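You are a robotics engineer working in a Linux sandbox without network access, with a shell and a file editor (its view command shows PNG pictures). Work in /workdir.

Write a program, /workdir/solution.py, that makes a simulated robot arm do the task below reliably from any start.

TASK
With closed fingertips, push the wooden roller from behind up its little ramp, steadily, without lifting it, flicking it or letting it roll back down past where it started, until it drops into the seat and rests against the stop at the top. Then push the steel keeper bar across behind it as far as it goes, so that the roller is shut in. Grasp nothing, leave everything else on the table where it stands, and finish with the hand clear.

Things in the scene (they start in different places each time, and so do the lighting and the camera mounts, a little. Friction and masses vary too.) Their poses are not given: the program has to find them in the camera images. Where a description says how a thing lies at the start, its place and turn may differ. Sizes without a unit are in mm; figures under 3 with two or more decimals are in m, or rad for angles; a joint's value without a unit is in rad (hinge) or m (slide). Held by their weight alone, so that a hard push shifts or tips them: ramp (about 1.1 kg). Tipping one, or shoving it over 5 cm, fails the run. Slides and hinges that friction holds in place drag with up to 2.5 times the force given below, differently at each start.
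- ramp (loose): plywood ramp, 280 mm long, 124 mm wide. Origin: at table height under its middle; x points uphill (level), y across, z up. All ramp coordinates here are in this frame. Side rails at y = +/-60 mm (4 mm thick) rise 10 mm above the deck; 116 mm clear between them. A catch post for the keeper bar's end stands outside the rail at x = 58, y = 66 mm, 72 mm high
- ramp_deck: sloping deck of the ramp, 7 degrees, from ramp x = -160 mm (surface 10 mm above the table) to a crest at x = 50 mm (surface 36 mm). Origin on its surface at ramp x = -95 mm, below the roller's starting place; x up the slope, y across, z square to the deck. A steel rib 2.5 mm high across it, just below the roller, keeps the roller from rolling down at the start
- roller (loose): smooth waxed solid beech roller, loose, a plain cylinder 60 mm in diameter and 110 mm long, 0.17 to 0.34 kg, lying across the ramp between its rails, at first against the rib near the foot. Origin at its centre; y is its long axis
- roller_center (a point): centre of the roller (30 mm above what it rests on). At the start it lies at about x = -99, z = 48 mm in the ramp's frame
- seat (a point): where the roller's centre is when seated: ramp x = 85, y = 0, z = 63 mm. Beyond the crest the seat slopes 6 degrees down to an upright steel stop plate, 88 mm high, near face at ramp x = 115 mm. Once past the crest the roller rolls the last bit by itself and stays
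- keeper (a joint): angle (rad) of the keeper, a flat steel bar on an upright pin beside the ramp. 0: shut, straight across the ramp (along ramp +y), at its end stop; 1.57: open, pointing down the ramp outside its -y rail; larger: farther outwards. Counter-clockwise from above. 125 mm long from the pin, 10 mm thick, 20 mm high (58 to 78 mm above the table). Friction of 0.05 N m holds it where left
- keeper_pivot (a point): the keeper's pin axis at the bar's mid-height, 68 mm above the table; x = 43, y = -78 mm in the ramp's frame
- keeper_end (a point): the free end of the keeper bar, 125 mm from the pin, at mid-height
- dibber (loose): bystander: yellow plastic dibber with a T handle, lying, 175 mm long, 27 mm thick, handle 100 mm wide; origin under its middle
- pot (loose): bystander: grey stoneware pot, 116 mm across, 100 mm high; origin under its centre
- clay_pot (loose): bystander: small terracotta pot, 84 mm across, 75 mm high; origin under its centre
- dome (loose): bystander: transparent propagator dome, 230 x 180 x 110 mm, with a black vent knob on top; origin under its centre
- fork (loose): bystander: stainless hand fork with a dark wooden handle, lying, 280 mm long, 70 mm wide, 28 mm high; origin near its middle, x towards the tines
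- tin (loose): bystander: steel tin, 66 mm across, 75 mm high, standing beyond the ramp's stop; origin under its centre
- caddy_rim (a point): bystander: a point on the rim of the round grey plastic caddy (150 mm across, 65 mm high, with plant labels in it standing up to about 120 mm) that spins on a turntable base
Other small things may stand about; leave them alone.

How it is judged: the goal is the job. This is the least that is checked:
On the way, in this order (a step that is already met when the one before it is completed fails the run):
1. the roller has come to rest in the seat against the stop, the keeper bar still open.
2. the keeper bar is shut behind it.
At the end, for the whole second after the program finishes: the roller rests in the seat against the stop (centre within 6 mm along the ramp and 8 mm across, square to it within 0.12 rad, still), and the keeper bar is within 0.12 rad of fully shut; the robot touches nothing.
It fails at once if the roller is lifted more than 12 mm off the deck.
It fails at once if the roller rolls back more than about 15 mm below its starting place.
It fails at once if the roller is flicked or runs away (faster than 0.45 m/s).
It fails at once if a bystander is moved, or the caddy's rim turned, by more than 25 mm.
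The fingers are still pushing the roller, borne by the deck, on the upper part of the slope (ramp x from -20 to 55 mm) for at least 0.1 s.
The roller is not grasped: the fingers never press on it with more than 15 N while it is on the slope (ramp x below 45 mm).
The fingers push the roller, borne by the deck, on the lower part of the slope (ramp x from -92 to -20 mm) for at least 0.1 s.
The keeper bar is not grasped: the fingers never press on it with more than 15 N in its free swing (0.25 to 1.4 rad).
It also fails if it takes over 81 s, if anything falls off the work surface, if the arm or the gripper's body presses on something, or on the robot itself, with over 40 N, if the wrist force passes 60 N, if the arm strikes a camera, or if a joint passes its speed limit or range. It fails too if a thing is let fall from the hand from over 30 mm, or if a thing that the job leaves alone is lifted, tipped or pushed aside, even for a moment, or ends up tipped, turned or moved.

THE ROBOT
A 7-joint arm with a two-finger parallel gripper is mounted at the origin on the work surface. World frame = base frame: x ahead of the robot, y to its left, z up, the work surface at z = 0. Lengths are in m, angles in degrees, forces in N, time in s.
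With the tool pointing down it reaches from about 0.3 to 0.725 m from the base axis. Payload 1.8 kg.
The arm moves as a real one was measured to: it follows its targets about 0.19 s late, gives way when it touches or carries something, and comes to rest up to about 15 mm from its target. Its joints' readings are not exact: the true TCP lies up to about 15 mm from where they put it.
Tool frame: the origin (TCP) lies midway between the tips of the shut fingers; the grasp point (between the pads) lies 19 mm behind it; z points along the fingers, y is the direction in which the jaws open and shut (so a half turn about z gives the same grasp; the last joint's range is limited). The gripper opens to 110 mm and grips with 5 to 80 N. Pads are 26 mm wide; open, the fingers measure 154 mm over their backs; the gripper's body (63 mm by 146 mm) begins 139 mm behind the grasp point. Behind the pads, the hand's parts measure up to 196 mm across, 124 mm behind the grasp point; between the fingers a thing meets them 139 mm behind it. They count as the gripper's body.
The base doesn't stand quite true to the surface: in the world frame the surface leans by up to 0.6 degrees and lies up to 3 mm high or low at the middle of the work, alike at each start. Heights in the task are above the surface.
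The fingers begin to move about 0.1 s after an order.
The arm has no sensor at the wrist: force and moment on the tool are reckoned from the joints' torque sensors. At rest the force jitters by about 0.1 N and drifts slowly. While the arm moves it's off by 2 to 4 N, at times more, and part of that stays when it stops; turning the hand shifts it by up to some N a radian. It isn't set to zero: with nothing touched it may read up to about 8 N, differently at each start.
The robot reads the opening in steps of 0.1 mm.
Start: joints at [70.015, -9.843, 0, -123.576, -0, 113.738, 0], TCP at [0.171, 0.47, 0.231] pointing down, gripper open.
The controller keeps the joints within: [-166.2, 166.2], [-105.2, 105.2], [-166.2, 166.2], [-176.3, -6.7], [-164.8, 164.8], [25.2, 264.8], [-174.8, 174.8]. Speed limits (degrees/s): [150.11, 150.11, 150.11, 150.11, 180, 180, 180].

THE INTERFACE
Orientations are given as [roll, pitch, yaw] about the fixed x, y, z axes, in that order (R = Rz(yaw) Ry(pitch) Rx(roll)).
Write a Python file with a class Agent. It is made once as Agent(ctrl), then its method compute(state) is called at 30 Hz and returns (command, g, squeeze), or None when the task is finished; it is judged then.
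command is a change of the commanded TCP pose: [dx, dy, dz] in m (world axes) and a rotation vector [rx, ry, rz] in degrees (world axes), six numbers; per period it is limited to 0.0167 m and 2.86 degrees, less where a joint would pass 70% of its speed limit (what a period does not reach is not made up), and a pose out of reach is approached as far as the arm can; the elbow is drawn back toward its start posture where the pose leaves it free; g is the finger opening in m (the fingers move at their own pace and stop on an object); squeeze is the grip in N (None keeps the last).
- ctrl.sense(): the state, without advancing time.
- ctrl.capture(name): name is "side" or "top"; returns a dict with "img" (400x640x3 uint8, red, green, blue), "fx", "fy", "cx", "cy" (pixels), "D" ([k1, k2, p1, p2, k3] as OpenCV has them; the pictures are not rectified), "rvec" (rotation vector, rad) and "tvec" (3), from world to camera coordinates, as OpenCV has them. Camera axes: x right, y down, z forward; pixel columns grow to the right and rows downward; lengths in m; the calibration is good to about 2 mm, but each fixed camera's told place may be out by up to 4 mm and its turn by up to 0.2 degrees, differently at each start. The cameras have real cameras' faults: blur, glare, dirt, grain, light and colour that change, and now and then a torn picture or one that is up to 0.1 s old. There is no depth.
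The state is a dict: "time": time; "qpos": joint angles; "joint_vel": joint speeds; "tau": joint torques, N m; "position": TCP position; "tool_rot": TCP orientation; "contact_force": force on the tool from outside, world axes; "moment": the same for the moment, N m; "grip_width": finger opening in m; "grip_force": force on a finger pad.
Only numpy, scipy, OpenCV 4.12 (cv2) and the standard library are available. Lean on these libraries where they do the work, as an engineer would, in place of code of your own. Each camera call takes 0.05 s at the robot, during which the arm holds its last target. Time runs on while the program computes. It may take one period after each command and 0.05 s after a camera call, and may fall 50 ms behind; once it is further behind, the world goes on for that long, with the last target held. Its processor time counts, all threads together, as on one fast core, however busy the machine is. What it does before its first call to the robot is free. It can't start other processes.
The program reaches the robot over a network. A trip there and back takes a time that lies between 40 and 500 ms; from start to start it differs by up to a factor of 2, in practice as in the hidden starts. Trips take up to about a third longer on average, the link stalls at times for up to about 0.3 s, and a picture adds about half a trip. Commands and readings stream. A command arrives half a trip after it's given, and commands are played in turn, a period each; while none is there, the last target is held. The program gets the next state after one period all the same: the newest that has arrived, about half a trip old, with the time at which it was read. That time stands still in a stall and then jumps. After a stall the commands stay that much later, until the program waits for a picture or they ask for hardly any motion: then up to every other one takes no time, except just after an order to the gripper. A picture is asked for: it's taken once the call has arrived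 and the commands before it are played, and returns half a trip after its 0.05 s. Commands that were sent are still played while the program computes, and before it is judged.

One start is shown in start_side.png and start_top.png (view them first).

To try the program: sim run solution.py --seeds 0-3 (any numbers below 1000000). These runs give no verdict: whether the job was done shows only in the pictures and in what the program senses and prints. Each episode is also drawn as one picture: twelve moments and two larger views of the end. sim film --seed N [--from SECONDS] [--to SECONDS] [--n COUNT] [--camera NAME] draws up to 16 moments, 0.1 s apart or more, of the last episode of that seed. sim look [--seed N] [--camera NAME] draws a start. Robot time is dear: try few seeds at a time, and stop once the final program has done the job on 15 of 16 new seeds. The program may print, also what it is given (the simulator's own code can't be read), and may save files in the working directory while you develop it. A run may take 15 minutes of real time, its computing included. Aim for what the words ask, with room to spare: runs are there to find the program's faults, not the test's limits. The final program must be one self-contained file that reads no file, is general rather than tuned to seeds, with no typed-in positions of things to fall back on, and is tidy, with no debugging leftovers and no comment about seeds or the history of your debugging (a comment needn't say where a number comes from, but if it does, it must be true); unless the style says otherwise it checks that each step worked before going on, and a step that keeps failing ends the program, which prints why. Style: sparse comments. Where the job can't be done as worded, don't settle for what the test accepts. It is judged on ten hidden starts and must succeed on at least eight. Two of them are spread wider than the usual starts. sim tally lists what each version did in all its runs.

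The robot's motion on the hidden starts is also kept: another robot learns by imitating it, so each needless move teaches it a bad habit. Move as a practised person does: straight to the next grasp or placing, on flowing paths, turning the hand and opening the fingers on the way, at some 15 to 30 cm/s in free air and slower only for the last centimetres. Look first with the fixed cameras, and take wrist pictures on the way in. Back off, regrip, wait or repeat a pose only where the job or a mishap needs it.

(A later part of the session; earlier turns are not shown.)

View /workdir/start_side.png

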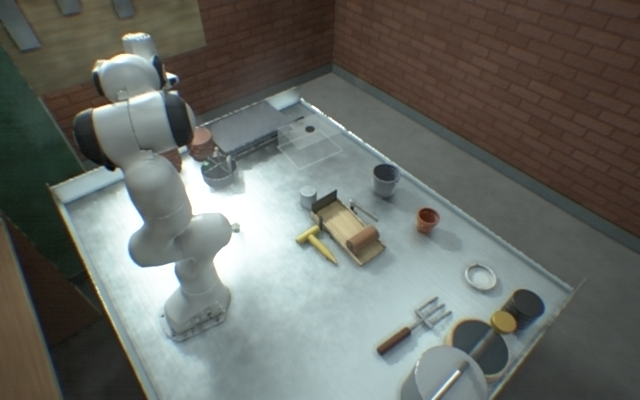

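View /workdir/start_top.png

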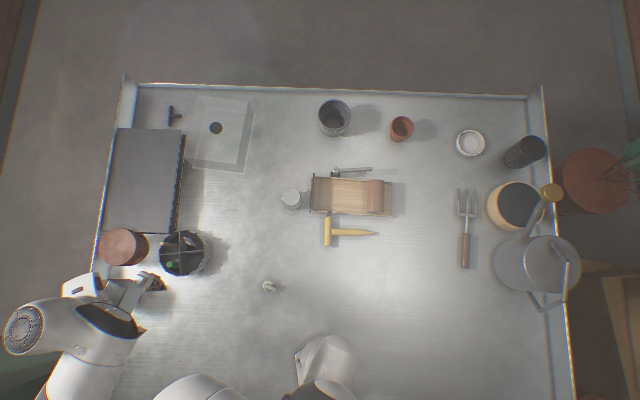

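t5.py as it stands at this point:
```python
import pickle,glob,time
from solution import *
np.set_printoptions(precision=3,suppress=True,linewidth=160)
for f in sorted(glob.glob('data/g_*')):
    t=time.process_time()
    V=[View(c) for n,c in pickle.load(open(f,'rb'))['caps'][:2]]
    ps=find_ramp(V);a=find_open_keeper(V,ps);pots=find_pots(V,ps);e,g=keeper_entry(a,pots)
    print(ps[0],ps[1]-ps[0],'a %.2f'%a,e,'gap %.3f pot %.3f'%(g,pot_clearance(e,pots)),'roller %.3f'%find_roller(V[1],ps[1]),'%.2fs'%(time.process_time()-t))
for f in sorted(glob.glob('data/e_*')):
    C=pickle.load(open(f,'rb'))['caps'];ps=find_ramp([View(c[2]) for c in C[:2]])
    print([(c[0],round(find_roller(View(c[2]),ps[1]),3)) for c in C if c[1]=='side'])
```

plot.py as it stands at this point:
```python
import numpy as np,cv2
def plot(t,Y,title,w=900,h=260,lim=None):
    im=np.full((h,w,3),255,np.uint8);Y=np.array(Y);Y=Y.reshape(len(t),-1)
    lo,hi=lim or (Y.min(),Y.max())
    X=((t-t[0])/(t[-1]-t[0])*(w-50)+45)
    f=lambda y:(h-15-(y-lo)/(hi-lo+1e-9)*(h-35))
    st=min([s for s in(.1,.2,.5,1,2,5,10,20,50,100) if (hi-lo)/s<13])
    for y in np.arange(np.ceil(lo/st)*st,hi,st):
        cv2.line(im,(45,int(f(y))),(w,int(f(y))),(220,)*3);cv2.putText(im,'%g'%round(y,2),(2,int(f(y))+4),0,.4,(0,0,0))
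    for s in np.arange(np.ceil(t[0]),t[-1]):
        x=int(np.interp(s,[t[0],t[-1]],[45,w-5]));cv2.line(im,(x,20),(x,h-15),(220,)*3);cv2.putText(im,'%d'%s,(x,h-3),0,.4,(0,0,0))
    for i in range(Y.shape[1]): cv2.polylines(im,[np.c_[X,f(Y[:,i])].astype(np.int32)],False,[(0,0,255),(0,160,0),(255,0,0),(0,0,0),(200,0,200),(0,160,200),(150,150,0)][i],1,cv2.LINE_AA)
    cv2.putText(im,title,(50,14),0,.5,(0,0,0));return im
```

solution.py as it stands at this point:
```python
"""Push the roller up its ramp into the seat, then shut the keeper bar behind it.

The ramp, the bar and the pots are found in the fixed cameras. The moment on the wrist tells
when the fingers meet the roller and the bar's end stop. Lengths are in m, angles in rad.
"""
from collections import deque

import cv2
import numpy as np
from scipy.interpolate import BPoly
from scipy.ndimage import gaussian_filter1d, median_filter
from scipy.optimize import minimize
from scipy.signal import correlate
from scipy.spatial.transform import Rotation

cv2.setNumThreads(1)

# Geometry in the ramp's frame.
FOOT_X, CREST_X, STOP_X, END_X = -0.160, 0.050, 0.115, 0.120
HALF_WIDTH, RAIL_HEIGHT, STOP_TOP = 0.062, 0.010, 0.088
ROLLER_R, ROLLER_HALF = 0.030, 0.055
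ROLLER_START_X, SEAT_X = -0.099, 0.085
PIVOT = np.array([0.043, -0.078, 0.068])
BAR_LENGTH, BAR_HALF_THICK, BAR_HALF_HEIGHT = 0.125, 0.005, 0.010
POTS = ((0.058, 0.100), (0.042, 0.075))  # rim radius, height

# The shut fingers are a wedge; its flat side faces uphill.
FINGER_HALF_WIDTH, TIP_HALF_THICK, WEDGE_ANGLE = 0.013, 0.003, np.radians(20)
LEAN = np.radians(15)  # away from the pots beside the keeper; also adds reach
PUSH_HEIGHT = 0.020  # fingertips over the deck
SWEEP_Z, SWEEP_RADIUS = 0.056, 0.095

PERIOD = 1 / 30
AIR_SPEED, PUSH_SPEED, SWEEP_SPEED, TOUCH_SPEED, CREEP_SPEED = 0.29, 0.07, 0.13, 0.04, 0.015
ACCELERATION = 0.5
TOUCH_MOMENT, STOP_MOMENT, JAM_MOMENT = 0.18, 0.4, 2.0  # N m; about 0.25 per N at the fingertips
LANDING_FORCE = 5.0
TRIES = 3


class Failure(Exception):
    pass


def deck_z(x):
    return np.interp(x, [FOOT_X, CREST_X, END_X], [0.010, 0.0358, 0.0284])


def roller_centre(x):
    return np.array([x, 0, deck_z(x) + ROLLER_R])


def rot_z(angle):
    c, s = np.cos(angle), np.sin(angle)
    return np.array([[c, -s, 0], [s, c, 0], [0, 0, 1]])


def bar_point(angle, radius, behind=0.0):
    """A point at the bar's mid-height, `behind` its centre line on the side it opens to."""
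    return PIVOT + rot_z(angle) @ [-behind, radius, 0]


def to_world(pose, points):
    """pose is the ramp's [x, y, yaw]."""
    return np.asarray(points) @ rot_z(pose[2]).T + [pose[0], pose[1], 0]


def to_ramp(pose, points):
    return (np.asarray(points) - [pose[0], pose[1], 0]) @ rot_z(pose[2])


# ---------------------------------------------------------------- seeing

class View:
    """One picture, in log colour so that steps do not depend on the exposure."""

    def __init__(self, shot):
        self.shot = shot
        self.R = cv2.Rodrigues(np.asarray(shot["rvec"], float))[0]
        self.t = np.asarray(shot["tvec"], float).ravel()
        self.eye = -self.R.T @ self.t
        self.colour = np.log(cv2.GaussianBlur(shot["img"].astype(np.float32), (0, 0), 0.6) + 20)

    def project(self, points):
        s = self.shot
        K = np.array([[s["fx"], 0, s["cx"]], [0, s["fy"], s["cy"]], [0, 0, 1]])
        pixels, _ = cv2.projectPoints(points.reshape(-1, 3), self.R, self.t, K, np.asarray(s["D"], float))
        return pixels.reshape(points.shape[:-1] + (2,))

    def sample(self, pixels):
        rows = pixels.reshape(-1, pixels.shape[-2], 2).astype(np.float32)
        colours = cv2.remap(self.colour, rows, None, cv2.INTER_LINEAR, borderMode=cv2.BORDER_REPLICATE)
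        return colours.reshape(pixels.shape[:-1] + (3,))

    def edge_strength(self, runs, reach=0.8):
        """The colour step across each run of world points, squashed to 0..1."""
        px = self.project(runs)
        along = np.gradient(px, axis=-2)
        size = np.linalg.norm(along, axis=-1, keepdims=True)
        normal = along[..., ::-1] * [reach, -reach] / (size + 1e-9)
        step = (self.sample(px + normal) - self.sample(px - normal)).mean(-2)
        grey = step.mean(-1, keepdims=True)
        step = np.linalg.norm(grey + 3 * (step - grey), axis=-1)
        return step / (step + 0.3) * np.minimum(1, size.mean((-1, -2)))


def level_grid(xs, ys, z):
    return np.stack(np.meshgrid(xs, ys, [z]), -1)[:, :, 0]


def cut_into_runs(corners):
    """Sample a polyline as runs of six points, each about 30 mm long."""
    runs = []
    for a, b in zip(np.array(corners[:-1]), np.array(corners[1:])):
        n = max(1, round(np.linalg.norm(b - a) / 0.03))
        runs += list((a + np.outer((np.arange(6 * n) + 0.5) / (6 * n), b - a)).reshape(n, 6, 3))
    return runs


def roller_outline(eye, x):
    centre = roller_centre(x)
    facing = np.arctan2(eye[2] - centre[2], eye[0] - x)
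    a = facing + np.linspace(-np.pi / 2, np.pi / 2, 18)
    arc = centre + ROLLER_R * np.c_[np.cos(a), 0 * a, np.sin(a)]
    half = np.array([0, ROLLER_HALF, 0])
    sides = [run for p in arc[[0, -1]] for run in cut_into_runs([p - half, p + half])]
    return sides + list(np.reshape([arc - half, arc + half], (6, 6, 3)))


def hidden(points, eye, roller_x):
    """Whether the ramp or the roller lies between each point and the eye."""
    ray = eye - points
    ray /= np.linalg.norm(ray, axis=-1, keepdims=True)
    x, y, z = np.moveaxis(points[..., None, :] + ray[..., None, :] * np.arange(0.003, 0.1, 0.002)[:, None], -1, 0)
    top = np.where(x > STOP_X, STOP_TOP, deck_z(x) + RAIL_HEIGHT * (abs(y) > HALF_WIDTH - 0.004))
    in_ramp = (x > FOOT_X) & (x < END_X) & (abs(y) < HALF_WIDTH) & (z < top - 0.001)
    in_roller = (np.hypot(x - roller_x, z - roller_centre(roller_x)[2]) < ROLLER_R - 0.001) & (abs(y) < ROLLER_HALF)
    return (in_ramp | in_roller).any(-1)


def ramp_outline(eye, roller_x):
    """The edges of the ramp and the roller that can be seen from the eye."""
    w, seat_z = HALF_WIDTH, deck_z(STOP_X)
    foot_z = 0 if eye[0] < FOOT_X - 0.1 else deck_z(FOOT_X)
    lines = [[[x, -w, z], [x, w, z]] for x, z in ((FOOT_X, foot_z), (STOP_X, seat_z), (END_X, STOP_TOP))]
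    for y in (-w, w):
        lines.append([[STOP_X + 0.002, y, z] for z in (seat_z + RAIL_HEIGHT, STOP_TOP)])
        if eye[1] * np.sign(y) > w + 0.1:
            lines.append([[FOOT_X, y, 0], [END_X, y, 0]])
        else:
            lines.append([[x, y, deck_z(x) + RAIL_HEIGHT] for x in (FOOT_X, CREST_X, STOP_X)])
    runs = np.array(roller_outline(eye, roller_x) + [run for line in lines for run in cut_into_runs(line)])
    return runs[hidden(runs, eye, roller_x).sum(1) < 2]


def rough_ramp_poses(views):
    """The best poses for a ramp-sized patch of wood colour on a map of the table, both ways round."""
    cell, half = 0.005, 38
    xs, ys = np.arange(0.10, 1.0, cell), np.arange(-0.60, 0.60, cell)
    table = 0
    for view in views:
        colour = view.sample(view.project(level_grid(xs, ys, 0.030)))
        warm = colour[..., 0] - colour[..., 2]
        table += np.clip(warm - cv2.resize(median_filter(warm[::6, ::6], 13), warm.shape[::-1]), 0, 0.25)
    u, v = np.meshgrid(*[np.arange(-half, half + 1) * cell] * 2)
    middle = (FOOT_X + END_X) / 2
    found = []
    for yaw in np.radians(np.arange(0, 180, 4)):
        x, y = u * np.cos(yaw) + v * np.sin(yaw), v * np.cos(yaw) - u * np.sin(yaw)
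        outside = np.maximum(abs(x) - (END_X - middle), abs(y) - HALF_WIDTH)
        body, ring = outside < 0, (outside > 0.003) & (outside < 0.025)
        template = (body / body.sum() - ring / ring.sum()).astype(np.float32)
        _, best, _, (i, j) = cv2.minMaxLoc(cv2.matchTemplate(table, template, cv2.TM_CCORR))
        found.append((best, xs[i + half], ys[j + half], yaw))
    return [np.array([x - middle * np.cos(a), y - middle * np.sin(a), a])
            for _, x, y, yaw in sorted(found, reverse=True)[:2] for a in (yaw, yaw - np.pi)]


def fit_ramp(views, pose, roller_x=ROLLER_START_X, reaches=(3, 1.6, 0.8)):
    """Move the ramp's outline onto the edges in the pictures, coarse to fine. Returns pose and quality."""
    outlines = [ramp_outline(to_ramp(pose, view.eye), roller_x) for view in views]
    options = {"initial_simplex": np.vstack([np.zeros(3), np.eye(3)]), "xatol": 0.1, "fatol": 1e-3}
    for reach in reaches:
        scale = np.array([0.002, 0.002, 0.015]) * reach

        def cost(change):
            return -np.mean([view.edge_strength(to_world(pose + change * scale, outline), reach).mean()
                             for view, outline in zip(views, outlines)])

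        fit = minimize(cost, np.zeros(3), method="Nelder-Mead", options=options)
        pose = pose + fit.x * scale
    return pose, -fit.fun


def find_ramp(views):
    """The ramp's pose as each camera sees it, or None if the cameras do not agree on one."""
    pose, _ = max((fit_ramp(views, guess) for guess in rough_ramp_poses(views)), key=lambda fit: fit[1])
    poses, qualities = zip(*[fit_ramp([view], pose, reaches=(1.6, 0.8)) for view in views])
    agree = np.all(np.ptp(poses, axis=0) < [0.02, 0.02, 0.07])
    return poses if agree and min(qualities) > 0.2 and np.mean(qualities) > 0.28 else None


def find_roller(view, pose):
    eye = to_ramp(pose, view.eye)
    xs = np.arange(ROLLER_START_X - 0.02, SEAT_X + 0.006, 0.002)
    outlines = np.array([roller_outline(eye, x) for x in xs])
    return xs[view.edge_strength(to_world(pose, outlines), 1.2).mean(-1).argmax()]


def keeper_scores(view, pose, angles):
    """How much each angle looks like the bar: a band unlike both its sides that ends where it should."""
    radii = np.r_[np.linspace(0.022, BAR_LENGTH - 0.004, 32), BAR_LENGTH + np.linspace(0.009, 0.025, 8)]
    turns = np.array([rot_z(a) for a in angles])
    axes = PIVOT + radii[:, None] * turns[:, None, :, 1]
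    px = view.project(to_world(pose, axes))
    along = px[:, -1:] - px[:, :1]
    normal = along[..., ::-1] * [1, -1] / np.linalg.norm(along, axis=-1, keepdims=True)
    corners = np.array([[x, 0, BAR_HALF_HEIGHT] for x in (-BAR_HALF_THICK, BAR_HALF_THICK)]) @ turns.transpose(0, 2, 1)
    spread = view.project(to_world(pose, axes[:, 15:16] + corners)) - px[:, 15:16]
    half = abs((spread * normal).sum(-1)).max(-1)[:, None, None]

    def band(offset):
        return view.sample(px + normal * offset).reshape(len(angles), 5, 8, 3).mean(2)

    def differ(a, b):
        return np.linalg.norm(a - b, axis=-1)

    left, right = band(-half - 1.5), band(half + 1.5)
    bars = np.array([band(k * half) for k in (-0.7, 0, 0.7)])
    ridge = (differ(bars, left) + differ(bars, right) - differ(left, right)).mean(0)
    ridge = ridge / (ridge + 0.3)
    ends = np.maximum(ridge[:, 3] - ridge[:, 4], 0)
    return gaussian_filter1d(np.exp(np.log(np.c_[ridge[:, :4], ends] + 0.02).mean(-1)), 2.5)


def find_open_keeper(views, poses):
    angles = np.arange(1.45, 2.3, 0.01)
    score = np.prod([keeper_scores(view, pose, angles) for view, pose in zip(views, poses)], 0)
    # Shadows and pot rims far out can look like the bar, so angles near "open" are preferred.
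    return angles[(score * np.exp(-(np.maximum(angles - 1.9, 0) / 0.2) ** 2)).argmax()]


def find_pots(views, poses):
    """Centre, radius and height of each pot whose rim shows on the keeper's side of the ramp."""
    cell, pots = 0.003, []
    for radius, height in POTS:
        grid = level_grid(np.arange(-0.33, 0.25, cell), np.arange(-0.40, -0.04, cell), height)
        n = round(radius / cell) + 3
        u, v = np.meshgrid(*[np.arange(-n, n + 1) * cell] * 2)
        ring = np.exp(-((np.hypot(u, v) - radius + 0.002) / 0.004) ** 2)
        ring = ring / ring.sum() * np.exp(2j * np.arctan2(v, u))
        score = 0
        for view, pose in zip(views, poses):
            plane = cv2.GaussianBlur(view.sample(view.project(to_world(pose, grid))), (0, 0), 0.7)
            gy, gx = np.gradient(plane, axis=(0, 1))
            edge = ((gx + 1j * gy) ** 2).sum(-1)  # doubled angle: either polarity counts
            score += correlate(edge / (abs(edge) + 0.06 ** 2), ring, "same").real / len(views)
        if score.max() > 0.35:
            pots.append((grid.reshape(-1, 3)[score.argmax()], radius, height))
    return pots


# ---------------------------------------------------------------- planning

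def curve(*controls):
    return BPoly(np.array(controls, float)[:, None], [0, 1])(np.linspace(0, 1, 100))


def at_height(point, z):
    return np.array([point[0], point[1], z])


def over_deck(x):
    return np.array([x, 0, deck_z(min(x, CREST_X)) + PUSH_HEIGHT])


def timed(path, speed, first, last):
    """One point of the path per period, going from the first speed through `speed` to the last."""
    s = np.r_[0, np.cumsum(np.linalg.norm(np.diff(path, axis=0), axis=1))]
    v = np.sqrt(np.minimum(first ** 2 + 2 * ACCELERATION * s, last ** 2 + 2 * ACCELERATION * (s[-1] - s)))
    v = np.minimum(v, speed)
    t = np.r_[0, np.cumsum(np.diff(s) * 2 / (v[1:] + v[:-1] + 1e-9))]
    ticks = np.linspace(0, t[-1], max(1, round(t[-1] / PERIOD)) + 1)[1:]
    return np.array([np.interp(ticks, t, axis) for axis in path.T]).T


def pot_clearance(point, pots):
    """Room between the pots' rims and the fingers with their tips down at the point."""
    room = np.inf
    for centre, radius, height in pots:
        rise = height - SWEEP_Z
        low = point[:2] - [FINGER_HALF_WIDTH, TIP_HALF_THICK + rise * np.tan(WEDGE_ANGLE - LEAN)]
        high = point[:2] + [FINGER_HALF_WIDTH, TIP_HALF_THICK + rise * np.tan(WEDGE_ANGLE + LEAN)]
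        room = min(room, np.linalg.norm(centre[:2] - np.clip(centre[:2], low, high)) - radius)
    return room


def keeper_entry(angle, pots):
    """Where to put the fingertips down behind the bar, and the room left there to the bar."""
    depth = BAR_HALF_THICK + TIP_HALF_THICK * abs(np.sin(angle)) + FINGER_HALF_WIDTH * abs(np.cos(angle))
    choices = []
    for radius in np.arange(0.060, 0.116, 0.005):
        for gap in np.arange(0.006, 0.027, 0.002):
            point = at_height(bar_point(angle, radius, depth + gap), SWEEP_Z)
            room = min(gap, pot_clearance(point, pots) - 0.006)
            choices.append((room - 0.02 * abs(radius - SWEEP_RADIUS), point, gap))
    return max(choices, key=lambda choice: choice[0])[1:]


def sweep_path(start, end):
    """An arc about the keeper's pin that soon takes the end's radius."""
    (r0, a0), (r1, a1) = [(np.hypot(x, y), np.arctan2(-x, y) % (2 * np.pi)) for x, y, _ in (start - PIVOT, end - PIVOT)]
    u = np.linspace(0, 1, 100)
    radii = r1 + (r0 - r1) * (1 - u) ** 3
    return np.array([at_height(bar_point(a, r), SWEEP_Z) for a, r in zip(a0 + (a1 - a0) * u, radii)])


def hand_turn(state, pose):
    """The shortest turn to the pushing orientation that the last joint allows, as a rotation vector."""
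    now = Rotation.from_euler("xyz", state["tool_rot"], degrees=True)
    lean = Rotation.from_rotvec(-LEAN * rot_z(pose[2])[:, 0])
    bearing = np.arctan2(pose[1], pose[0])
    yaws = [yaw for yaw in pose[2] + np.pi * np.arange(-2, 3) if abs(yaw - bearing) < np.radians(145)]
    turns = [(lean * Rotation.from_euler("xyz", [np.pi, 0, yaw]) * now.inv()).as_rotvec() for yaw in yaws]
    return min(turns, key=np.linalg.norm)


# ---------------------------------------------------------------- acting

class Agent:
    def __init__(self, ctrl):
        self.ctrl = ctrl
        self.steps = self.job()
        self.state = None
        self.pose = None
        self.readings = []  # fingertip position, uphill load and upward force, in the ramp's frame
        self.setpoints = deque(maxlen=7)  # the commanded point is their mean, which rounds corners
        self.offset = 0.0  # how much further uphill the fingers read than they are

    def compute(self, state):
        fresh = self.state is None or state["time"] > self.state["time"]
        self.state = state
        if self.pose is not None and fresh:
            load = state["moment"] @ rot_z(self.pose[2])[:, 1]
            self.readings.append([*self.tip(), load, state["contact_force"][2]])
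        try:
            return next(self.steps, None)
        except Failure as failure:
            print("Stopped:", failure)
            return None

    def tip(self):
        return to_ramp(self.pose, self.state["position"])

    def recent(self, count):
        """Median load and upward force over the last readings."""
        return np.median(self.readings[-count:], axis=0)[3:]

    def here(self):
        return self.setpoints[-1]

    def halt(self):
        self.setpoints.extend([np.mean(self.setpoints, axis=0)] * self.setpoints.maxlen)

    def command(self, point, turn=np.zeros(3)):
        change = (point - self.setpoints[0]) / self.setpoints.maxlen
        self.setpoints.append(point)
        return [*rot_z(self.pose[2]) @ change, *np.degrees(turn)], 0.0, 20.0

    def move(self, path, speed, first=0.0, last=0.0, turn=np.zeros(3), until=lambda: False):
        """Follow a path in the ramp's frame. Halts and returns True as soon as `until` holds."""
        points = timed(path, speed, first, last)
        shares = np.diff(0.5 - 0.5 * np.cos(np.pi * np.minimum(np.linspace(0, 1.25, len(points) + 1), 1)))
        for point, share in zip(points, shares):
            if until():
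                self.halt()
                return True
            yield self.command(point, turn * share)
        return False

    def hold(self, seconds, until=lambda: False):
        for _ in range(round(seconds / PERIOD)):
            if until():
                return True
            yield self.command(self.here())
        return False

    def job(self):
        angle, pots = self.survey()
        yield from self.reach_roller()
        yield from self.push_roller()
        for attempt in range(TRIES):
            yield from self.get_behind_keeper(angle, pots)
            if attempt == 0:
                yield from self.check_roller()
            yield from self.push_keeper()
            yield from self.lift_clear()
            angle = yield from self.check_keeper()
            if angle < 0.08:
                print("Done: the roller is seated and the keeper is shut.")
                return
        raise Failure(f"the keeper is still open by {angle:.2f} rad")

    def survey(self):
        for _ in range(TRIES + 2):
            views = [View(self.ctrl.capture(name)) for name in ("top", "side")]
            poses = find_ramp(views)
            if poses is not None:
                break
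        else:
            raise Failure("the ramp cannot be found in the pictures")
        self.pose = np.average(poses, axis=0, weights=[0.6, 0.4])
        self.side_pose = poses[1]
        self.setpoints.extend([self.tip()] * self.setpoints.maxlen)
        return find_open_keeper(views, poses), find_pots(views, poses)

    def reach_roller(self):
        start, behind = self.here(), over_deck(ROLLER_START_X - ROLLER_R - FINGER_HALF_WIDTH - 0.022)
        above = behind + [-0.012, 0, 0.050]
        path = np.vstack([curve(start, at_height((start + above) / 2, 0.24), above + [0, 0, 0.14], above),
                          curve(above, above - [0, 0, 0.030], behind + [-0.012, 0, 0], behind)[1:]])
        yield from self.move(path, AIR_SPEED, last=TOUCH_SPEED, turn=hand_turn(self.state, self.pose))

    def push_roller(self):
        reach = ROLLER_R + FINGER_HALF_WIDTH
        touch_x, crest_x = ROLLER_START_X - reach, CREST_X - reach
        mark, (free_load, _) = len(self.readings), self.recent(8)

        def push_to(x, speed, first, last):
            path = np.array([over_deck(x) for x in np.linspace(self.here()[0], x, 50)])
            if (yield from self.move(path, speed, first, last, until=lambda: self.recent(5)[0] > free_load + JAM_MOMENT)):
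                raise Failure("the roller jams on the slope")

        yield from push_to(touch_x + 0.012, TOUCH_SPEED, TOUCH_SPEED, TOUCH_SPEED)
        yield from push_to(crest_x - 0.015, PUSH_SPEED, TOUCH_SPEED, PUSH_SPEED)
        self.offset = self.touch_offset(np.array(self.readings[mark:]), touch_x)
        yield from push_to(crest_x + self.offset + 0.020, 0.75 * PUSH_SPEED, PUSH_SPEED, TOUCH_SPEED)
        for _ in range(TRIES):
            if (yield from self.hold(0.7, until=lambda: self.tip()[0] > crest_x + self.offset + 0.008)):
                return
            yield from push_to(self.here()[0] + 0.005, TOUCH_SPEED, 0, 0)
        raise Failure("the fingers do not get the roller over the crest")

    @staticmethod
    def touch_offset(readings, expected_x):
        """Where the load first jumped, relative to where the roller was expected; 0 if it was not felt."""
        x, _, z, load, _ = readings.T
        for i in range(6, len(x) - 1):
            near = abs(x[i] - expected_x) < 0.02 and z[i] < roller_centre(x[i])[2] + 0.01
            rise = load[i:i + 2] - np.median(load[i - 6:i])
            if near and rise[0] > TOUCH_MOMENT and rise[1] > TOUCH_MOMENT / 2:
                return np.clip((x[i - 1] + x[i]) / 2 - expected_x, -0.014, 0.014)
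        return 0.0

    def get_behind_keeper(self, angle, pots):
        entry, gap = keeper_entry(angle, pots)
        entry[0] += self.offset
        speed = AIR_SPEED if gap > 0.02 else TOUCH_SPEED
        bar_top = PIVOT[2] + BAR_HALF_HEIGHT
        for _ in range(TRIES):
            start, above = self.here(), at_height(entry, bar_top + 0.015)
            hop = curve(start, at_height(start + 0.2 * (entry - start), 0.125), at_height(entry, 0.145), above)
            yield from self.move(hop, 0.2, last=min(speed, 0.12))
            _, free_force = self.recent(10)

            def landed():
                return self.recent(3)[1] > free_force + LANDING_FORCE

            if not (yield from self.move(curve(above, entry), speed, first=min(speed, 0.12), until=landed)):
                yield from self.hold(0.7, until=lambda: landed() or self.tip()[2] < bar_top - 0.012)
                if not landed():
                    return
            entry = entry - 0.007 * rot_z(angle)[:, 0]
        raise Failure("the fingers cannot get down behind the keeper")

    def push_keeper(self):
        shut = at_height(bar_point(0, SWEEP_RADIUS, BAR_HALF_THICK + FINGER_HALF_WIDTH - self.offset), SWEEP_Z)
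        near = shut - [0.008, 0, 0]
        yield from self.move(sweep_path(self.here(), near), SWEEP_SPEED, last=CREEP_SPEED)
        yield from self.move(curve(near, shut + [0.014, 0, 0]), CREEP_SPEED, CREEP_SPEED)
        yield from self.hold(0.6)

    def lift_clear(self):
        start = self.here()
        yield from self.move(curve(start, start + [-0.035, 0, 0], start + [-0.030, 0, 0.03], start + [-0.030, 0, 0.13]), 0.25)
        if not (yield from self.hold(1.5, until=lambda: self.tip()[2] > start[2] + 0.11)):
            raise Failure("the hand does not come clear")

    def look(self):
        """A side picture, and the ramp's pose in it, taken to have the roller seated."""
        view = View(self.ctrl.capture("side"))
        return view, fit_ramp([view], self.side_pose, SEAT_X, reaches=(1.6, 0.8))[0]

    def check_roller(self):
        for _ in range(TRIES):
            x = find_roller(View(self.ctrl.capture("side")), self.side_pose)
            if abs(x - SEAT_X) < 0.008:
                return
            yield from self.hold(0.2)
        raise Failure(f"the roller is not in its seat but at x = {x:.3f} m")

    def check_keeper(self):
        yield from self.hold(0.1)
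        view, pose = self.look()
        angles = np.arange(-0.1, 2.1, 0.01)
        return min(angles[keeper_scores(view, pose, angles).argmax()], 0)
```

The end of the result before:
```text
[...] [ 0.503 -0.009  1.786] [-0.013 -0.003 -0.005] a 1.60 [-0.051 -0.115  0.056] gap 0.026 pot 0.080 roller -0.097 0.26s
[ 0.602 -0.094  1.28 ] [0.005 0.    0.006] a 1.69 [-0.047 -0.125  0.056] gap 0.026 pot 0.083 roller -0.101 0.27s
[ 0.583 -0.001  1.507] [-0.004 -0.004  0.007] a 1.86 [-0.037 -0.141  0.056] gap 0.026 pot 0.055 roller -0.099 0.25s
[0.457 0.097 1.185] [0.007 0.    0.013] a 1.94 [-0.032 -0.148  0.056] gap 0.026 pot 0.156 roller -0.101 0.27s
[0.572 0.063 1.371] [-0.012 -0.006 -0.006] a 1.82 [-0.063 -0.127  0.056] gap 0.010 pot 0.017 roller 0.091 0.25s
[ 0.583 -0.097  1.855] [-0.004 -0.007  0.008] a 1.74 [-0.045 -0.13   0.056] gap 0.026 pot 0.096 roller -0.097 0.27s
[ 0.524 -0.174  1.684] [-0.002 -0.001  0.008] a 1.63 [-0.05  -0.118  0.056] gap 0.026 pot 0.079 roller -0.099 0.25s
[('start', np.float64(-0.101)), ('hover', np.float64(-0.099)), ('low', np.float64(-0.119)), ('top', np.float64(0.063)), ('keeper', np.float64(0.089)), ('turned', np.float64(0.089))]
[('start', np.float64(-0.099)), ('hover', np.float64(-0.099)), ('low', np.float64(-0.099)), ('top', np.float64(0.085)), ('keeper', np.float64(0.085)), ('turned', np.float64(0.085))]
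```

```bash
cd /workdir; python3 - <<'E'
s=open('solution.py').read()
a=s.index('def find_roller'); b=s.index('def keeper_scores')
s=s[:a]+'''def find_roller(view, pose):
    """The roller's place along the ramp: it is redder than the deck."""
    eye = to_ramp(pose, view.eye)
    xs = np.arange(ROLLER_START_X - 0.02, SEAT_X + 0.02, 0.002)
    faces = np.array([roller_arc(eye, x, 1.2) for x in xs])[:, None] + np.outer(np.linspace(-0.048, 0.048, 12), [0, 1, 0])[:, None]
    colour = view.sample(view.project(to_world(pose, faces)))
    return xs[gaussian_filter1d((colour[..., 0] - colour[..., 1]).mean((1, 2)), 3).argmax()]


'''+s[b:]
s=s.replace('''def roller_outline(eye, x):
    centre = roller_centre(x)
    facing = np.arctan2(eye[2] - centre[2], eye[0] - x)
    a = facing + np.linspace(-np.pi / 2, np.pi / 2, 18)
    arc = centre + ROLLER_R * np.c_[np.cos(a), 0 * a, np.sin(a)]
''','''def roller_arc(eye, x, half_angle):
    """Points round the roller's middle, on the side that faces the eye."""
    centre = roller_centre(x)
    a = np.arctan2(eye[2] - centre[2], eye[0] - x) + np.linspace(-half_angle, half_angle, 18)
    return centre + ROLLER_R * np.c_[np.cos(a), 0 * a, np.sin(a)]


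def roller_outline(eye, x):
    arc = roller_arc(eye, x, np.pi / 2)
''').replace("abs(x - SEAT_X) < 0.008","abs(x - SEAT_X) < 0.015")
open('solution.py','w').write(s)
E
python3 t5.py | sed 's/.*gap/gap/'; cat solution.py dev_tail.py > dev.py; sim run dev.py --seeds 2-3
cat > t6.py <<'E'
import pickle,glob,sys
from solution import *
from plot import plot
np.set_printoptions(precision=3,suppress=True,linewidth=160)
N=int(sys.argv[1]);cols=[]
for f in sorted(glob.glob('data/r_*'))[-N:]:
    d=pickle.load(open(f,'rb'));L=d['log'];pose=d['pose'];R=rot_z(pose[2])
    t=np.array([l[0]['time'] for l in L]);P=to_ramp(pose,[l[0]['position'] for l in L])*1e3;C=np.array([l[1] for l in L])*1e3
    F=np.array([l[0]['contact_force'] for l in L])@R;M=np.array([l[0]['moment'] for l in L])@R
    w=1900//N
    ims=[]
    for n,c,st in d['caps'][1:-1]:
        if n!='side':continue
        v=View(c);p=v.project(to_world(d['side'],[-.01,-.03,.06])).astype(int)
        ims.append(c['img'][p[1]-40:p[1]+40,p[0]-50:p[0]+50,::-1])
    ims=np.hstack(ims[:3]);ims=cv2.resize(ims,(w,w*80//300),interpolation=cv2.INTER_CUBIC)
    cols.append(np.vstack([plot(t,np.c_[P,C],'pos '+f[-10:],w,400,lim=(-190,150)),plot(t,F-F[100],'F',w),plot(t,M-M[100],'M',w),ims]))
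cv2.imwrite('v.png',np.hstack(cols))
E
python3 t6.py 2
```

View /workdir/v.png

```text
gap 0.026 pot 0.055 roller -0.097 0.29s
gap 0.026 pot 0.131 roller -0.097 0.27s
gap 0.026 pot 0.152 roller -0.099 0.25s
gap 0.026 pot 0.167 roller -0.113 0.26s
gap 0.026 pot 0.080 roller -0.093 0.27s
gap 0.026 pot 0.083 roller -0.095 0.28s
gap 0.026 pot 0.055 roller -0.095 0.25s
gap 0.026 pot 0.156 roller -0.091 0.26s
gap 0.010 pot 0.017 roller -0.085 0.27s
gap 0.026 pot 0.096 roller -0.095 0.28s
gap 0.026 pot 0.079 roller -0.097 0.26s
[('start', np.float64(-0.097)), ('hover', np.float64(-0.097)), ('low', np.float64(-0.119)), ('top', np.float64(0.065)), ('keeper', np.float64(0.091)), ('turned', np.float64(0.091))]
[('start', np.float64(-0.097)), ('hover', np.float64(-0.099)), ('low', np.float64(-0.099)), ('top', np.float64(0.089)), ('keeper', np.float64(0.089)), ('turned', np.float64(0.089))]
seed 2: ran (16.09 s, 0.26 s of it while the program computed)
  peaks (forces smoothed over 0.04 s; joint_speed as a share of its limit): {'wrist_N': 3.1, 'joint_speed': 0.36}
  printed:
    Done: the roller is seated and the keeper is shut.
    469484.pkl pose [0.469 0.054 1.232] offset 0.0 pics 4 t 14.1
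seed 3: ran (17.0 s, 0.28 s of it while the program computed)
  peaks (forces smoothed over 0.04 s; joint_speed as a share of its limit): {'wrist_N': 3.04, 'joint_speed': 0.64}
  printed:
    Done: the roller is seated and the keeper is shut.
    470991.pkl pose [ 0.546 -0.017  1.625] offset -2.4 pics 4 t 15.0
seed 2 drawn, picture: /workdir/pics/film_15_2.png
seed 3 drawn, picture: /workdir/pics/film_15_3.png
2 run
```

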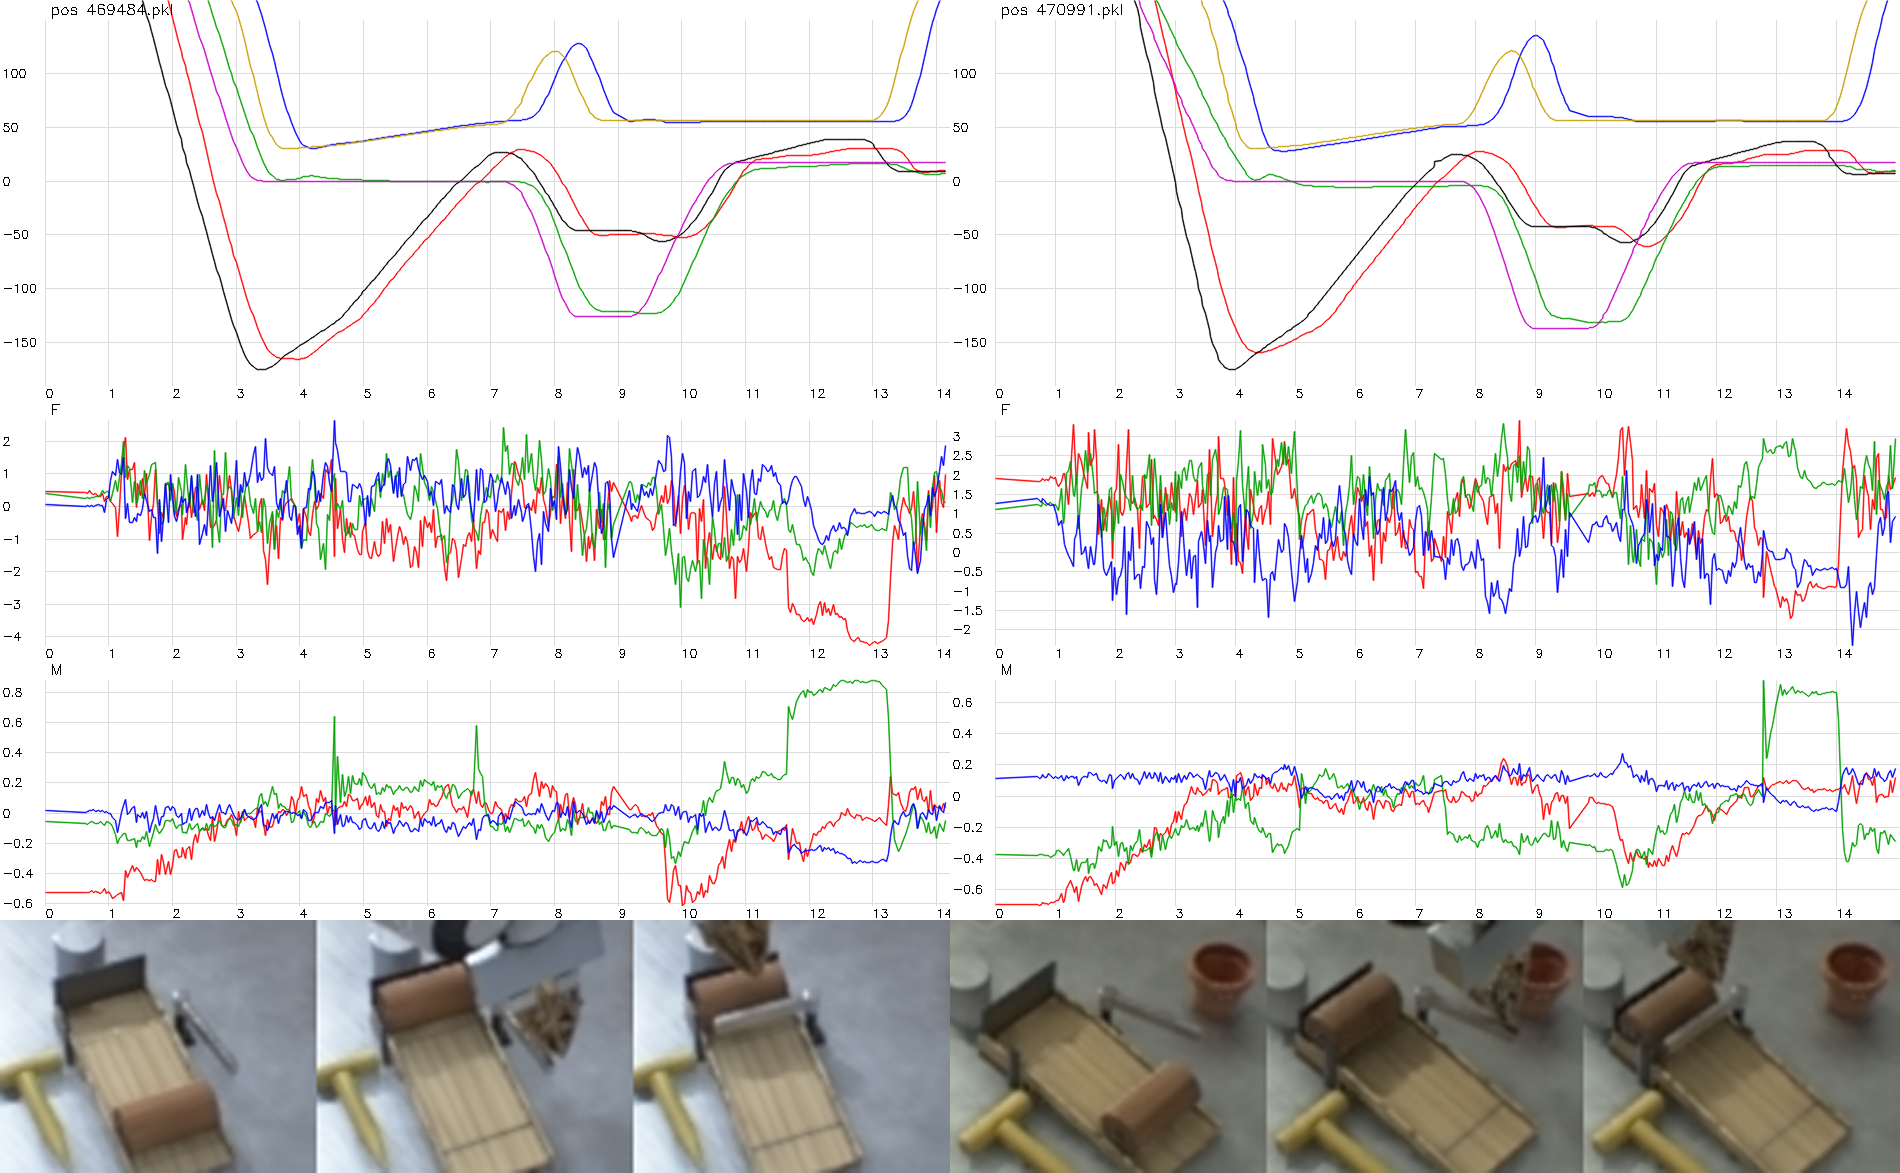

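```bash
cd /workdir; cat > t7.py <<'E'
import pickle,glob,sys
from solution import *
from plot import plot
np.set_printoptions(precision=3,suppress=True,linewidth=160)
N=int(sys.argv[1]);cols=[]
def shift(a,b,pose):
    # image shift of the ramp's foot half between two pictures, in ramp mm
    out=[]
    for c in(a,b):
        v=View(c);g=level_grid(np.arange(-.19,-.01,.001),np.arange(-.075,.075,.001),.02)
        out.append(v.sample(v.project(to_world(pose,g))).mean(-1).astype(np.float32))
    m=np.eye(2,3,dtype=np.float32)
    cv2.findTransformECC(out[0],out[1],m,cv2.MOTION_TRANSLATION,(3,100,1e-5),None,5)
    return m[:,2]
for f in sorted(glob.glob('data/r_*'))[-N:]:
    d=pickle.load(open(f,'rb'));L=d['log'];pose=d['pose'];R=rot_z(pose[2])
    S=[c for n,c,st in d['caps'] if n=='side']
    v=View(S[-1]);p=fit_ramp([v],d['side'],SEAT_X,(1.6,.8))[0]
    A=np.arange(-.3,2.1,.01);k=keeper_scores(v,p,A)
    print(f[-10:],'ecc shift',shift(S[1],S[-1],d['side']).round(1),'fit shift',((p-d['side'])[:2]@R[:2,:2]*1e3).round(1),'keeper %.2f %.2f 2nd %.2f'%(A[k.argmax()],k.max(),k[A>.3].max()),'roller',round(find_roller(View(S[1]),d['side']),3),round(find_roller(v,p),3))
    L=[l for l in L if l[2] in('push_keeper','lift_clear')][45:-10]
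    t=np.array([l[0]['time'] for l in L]);P=to_ramp(pose,[l[0]['position'] for l in L])*1e3;C=np.array([l[1] for l in L])*1e3
    M=np.array([l[0]['moment'] for l in L])@R
    w=1900//N
    cols.append(np.vstack([plot(t,np.c_[P[:,0],C[:,0]],'x',w,400,lim=(0,45)),plot(t,M,'M',w)]))
cv2.imwrite('v2.png',np.hstack(cols))
E
python3 t7.py 2
```

View /workdir/v2.png

```text
469484.pkl ecc shift [6.8 8.1] fit shift [12.1  1.1] keeper 0.05 0.67 2nd 0.34 roller 0.091 0.105
470991.pkl ecc shift [3.5 3.4] fit shift [5.6 1.1] keeper -0.06 0.61 2nd 0.19 roller 0.087 0.097
```

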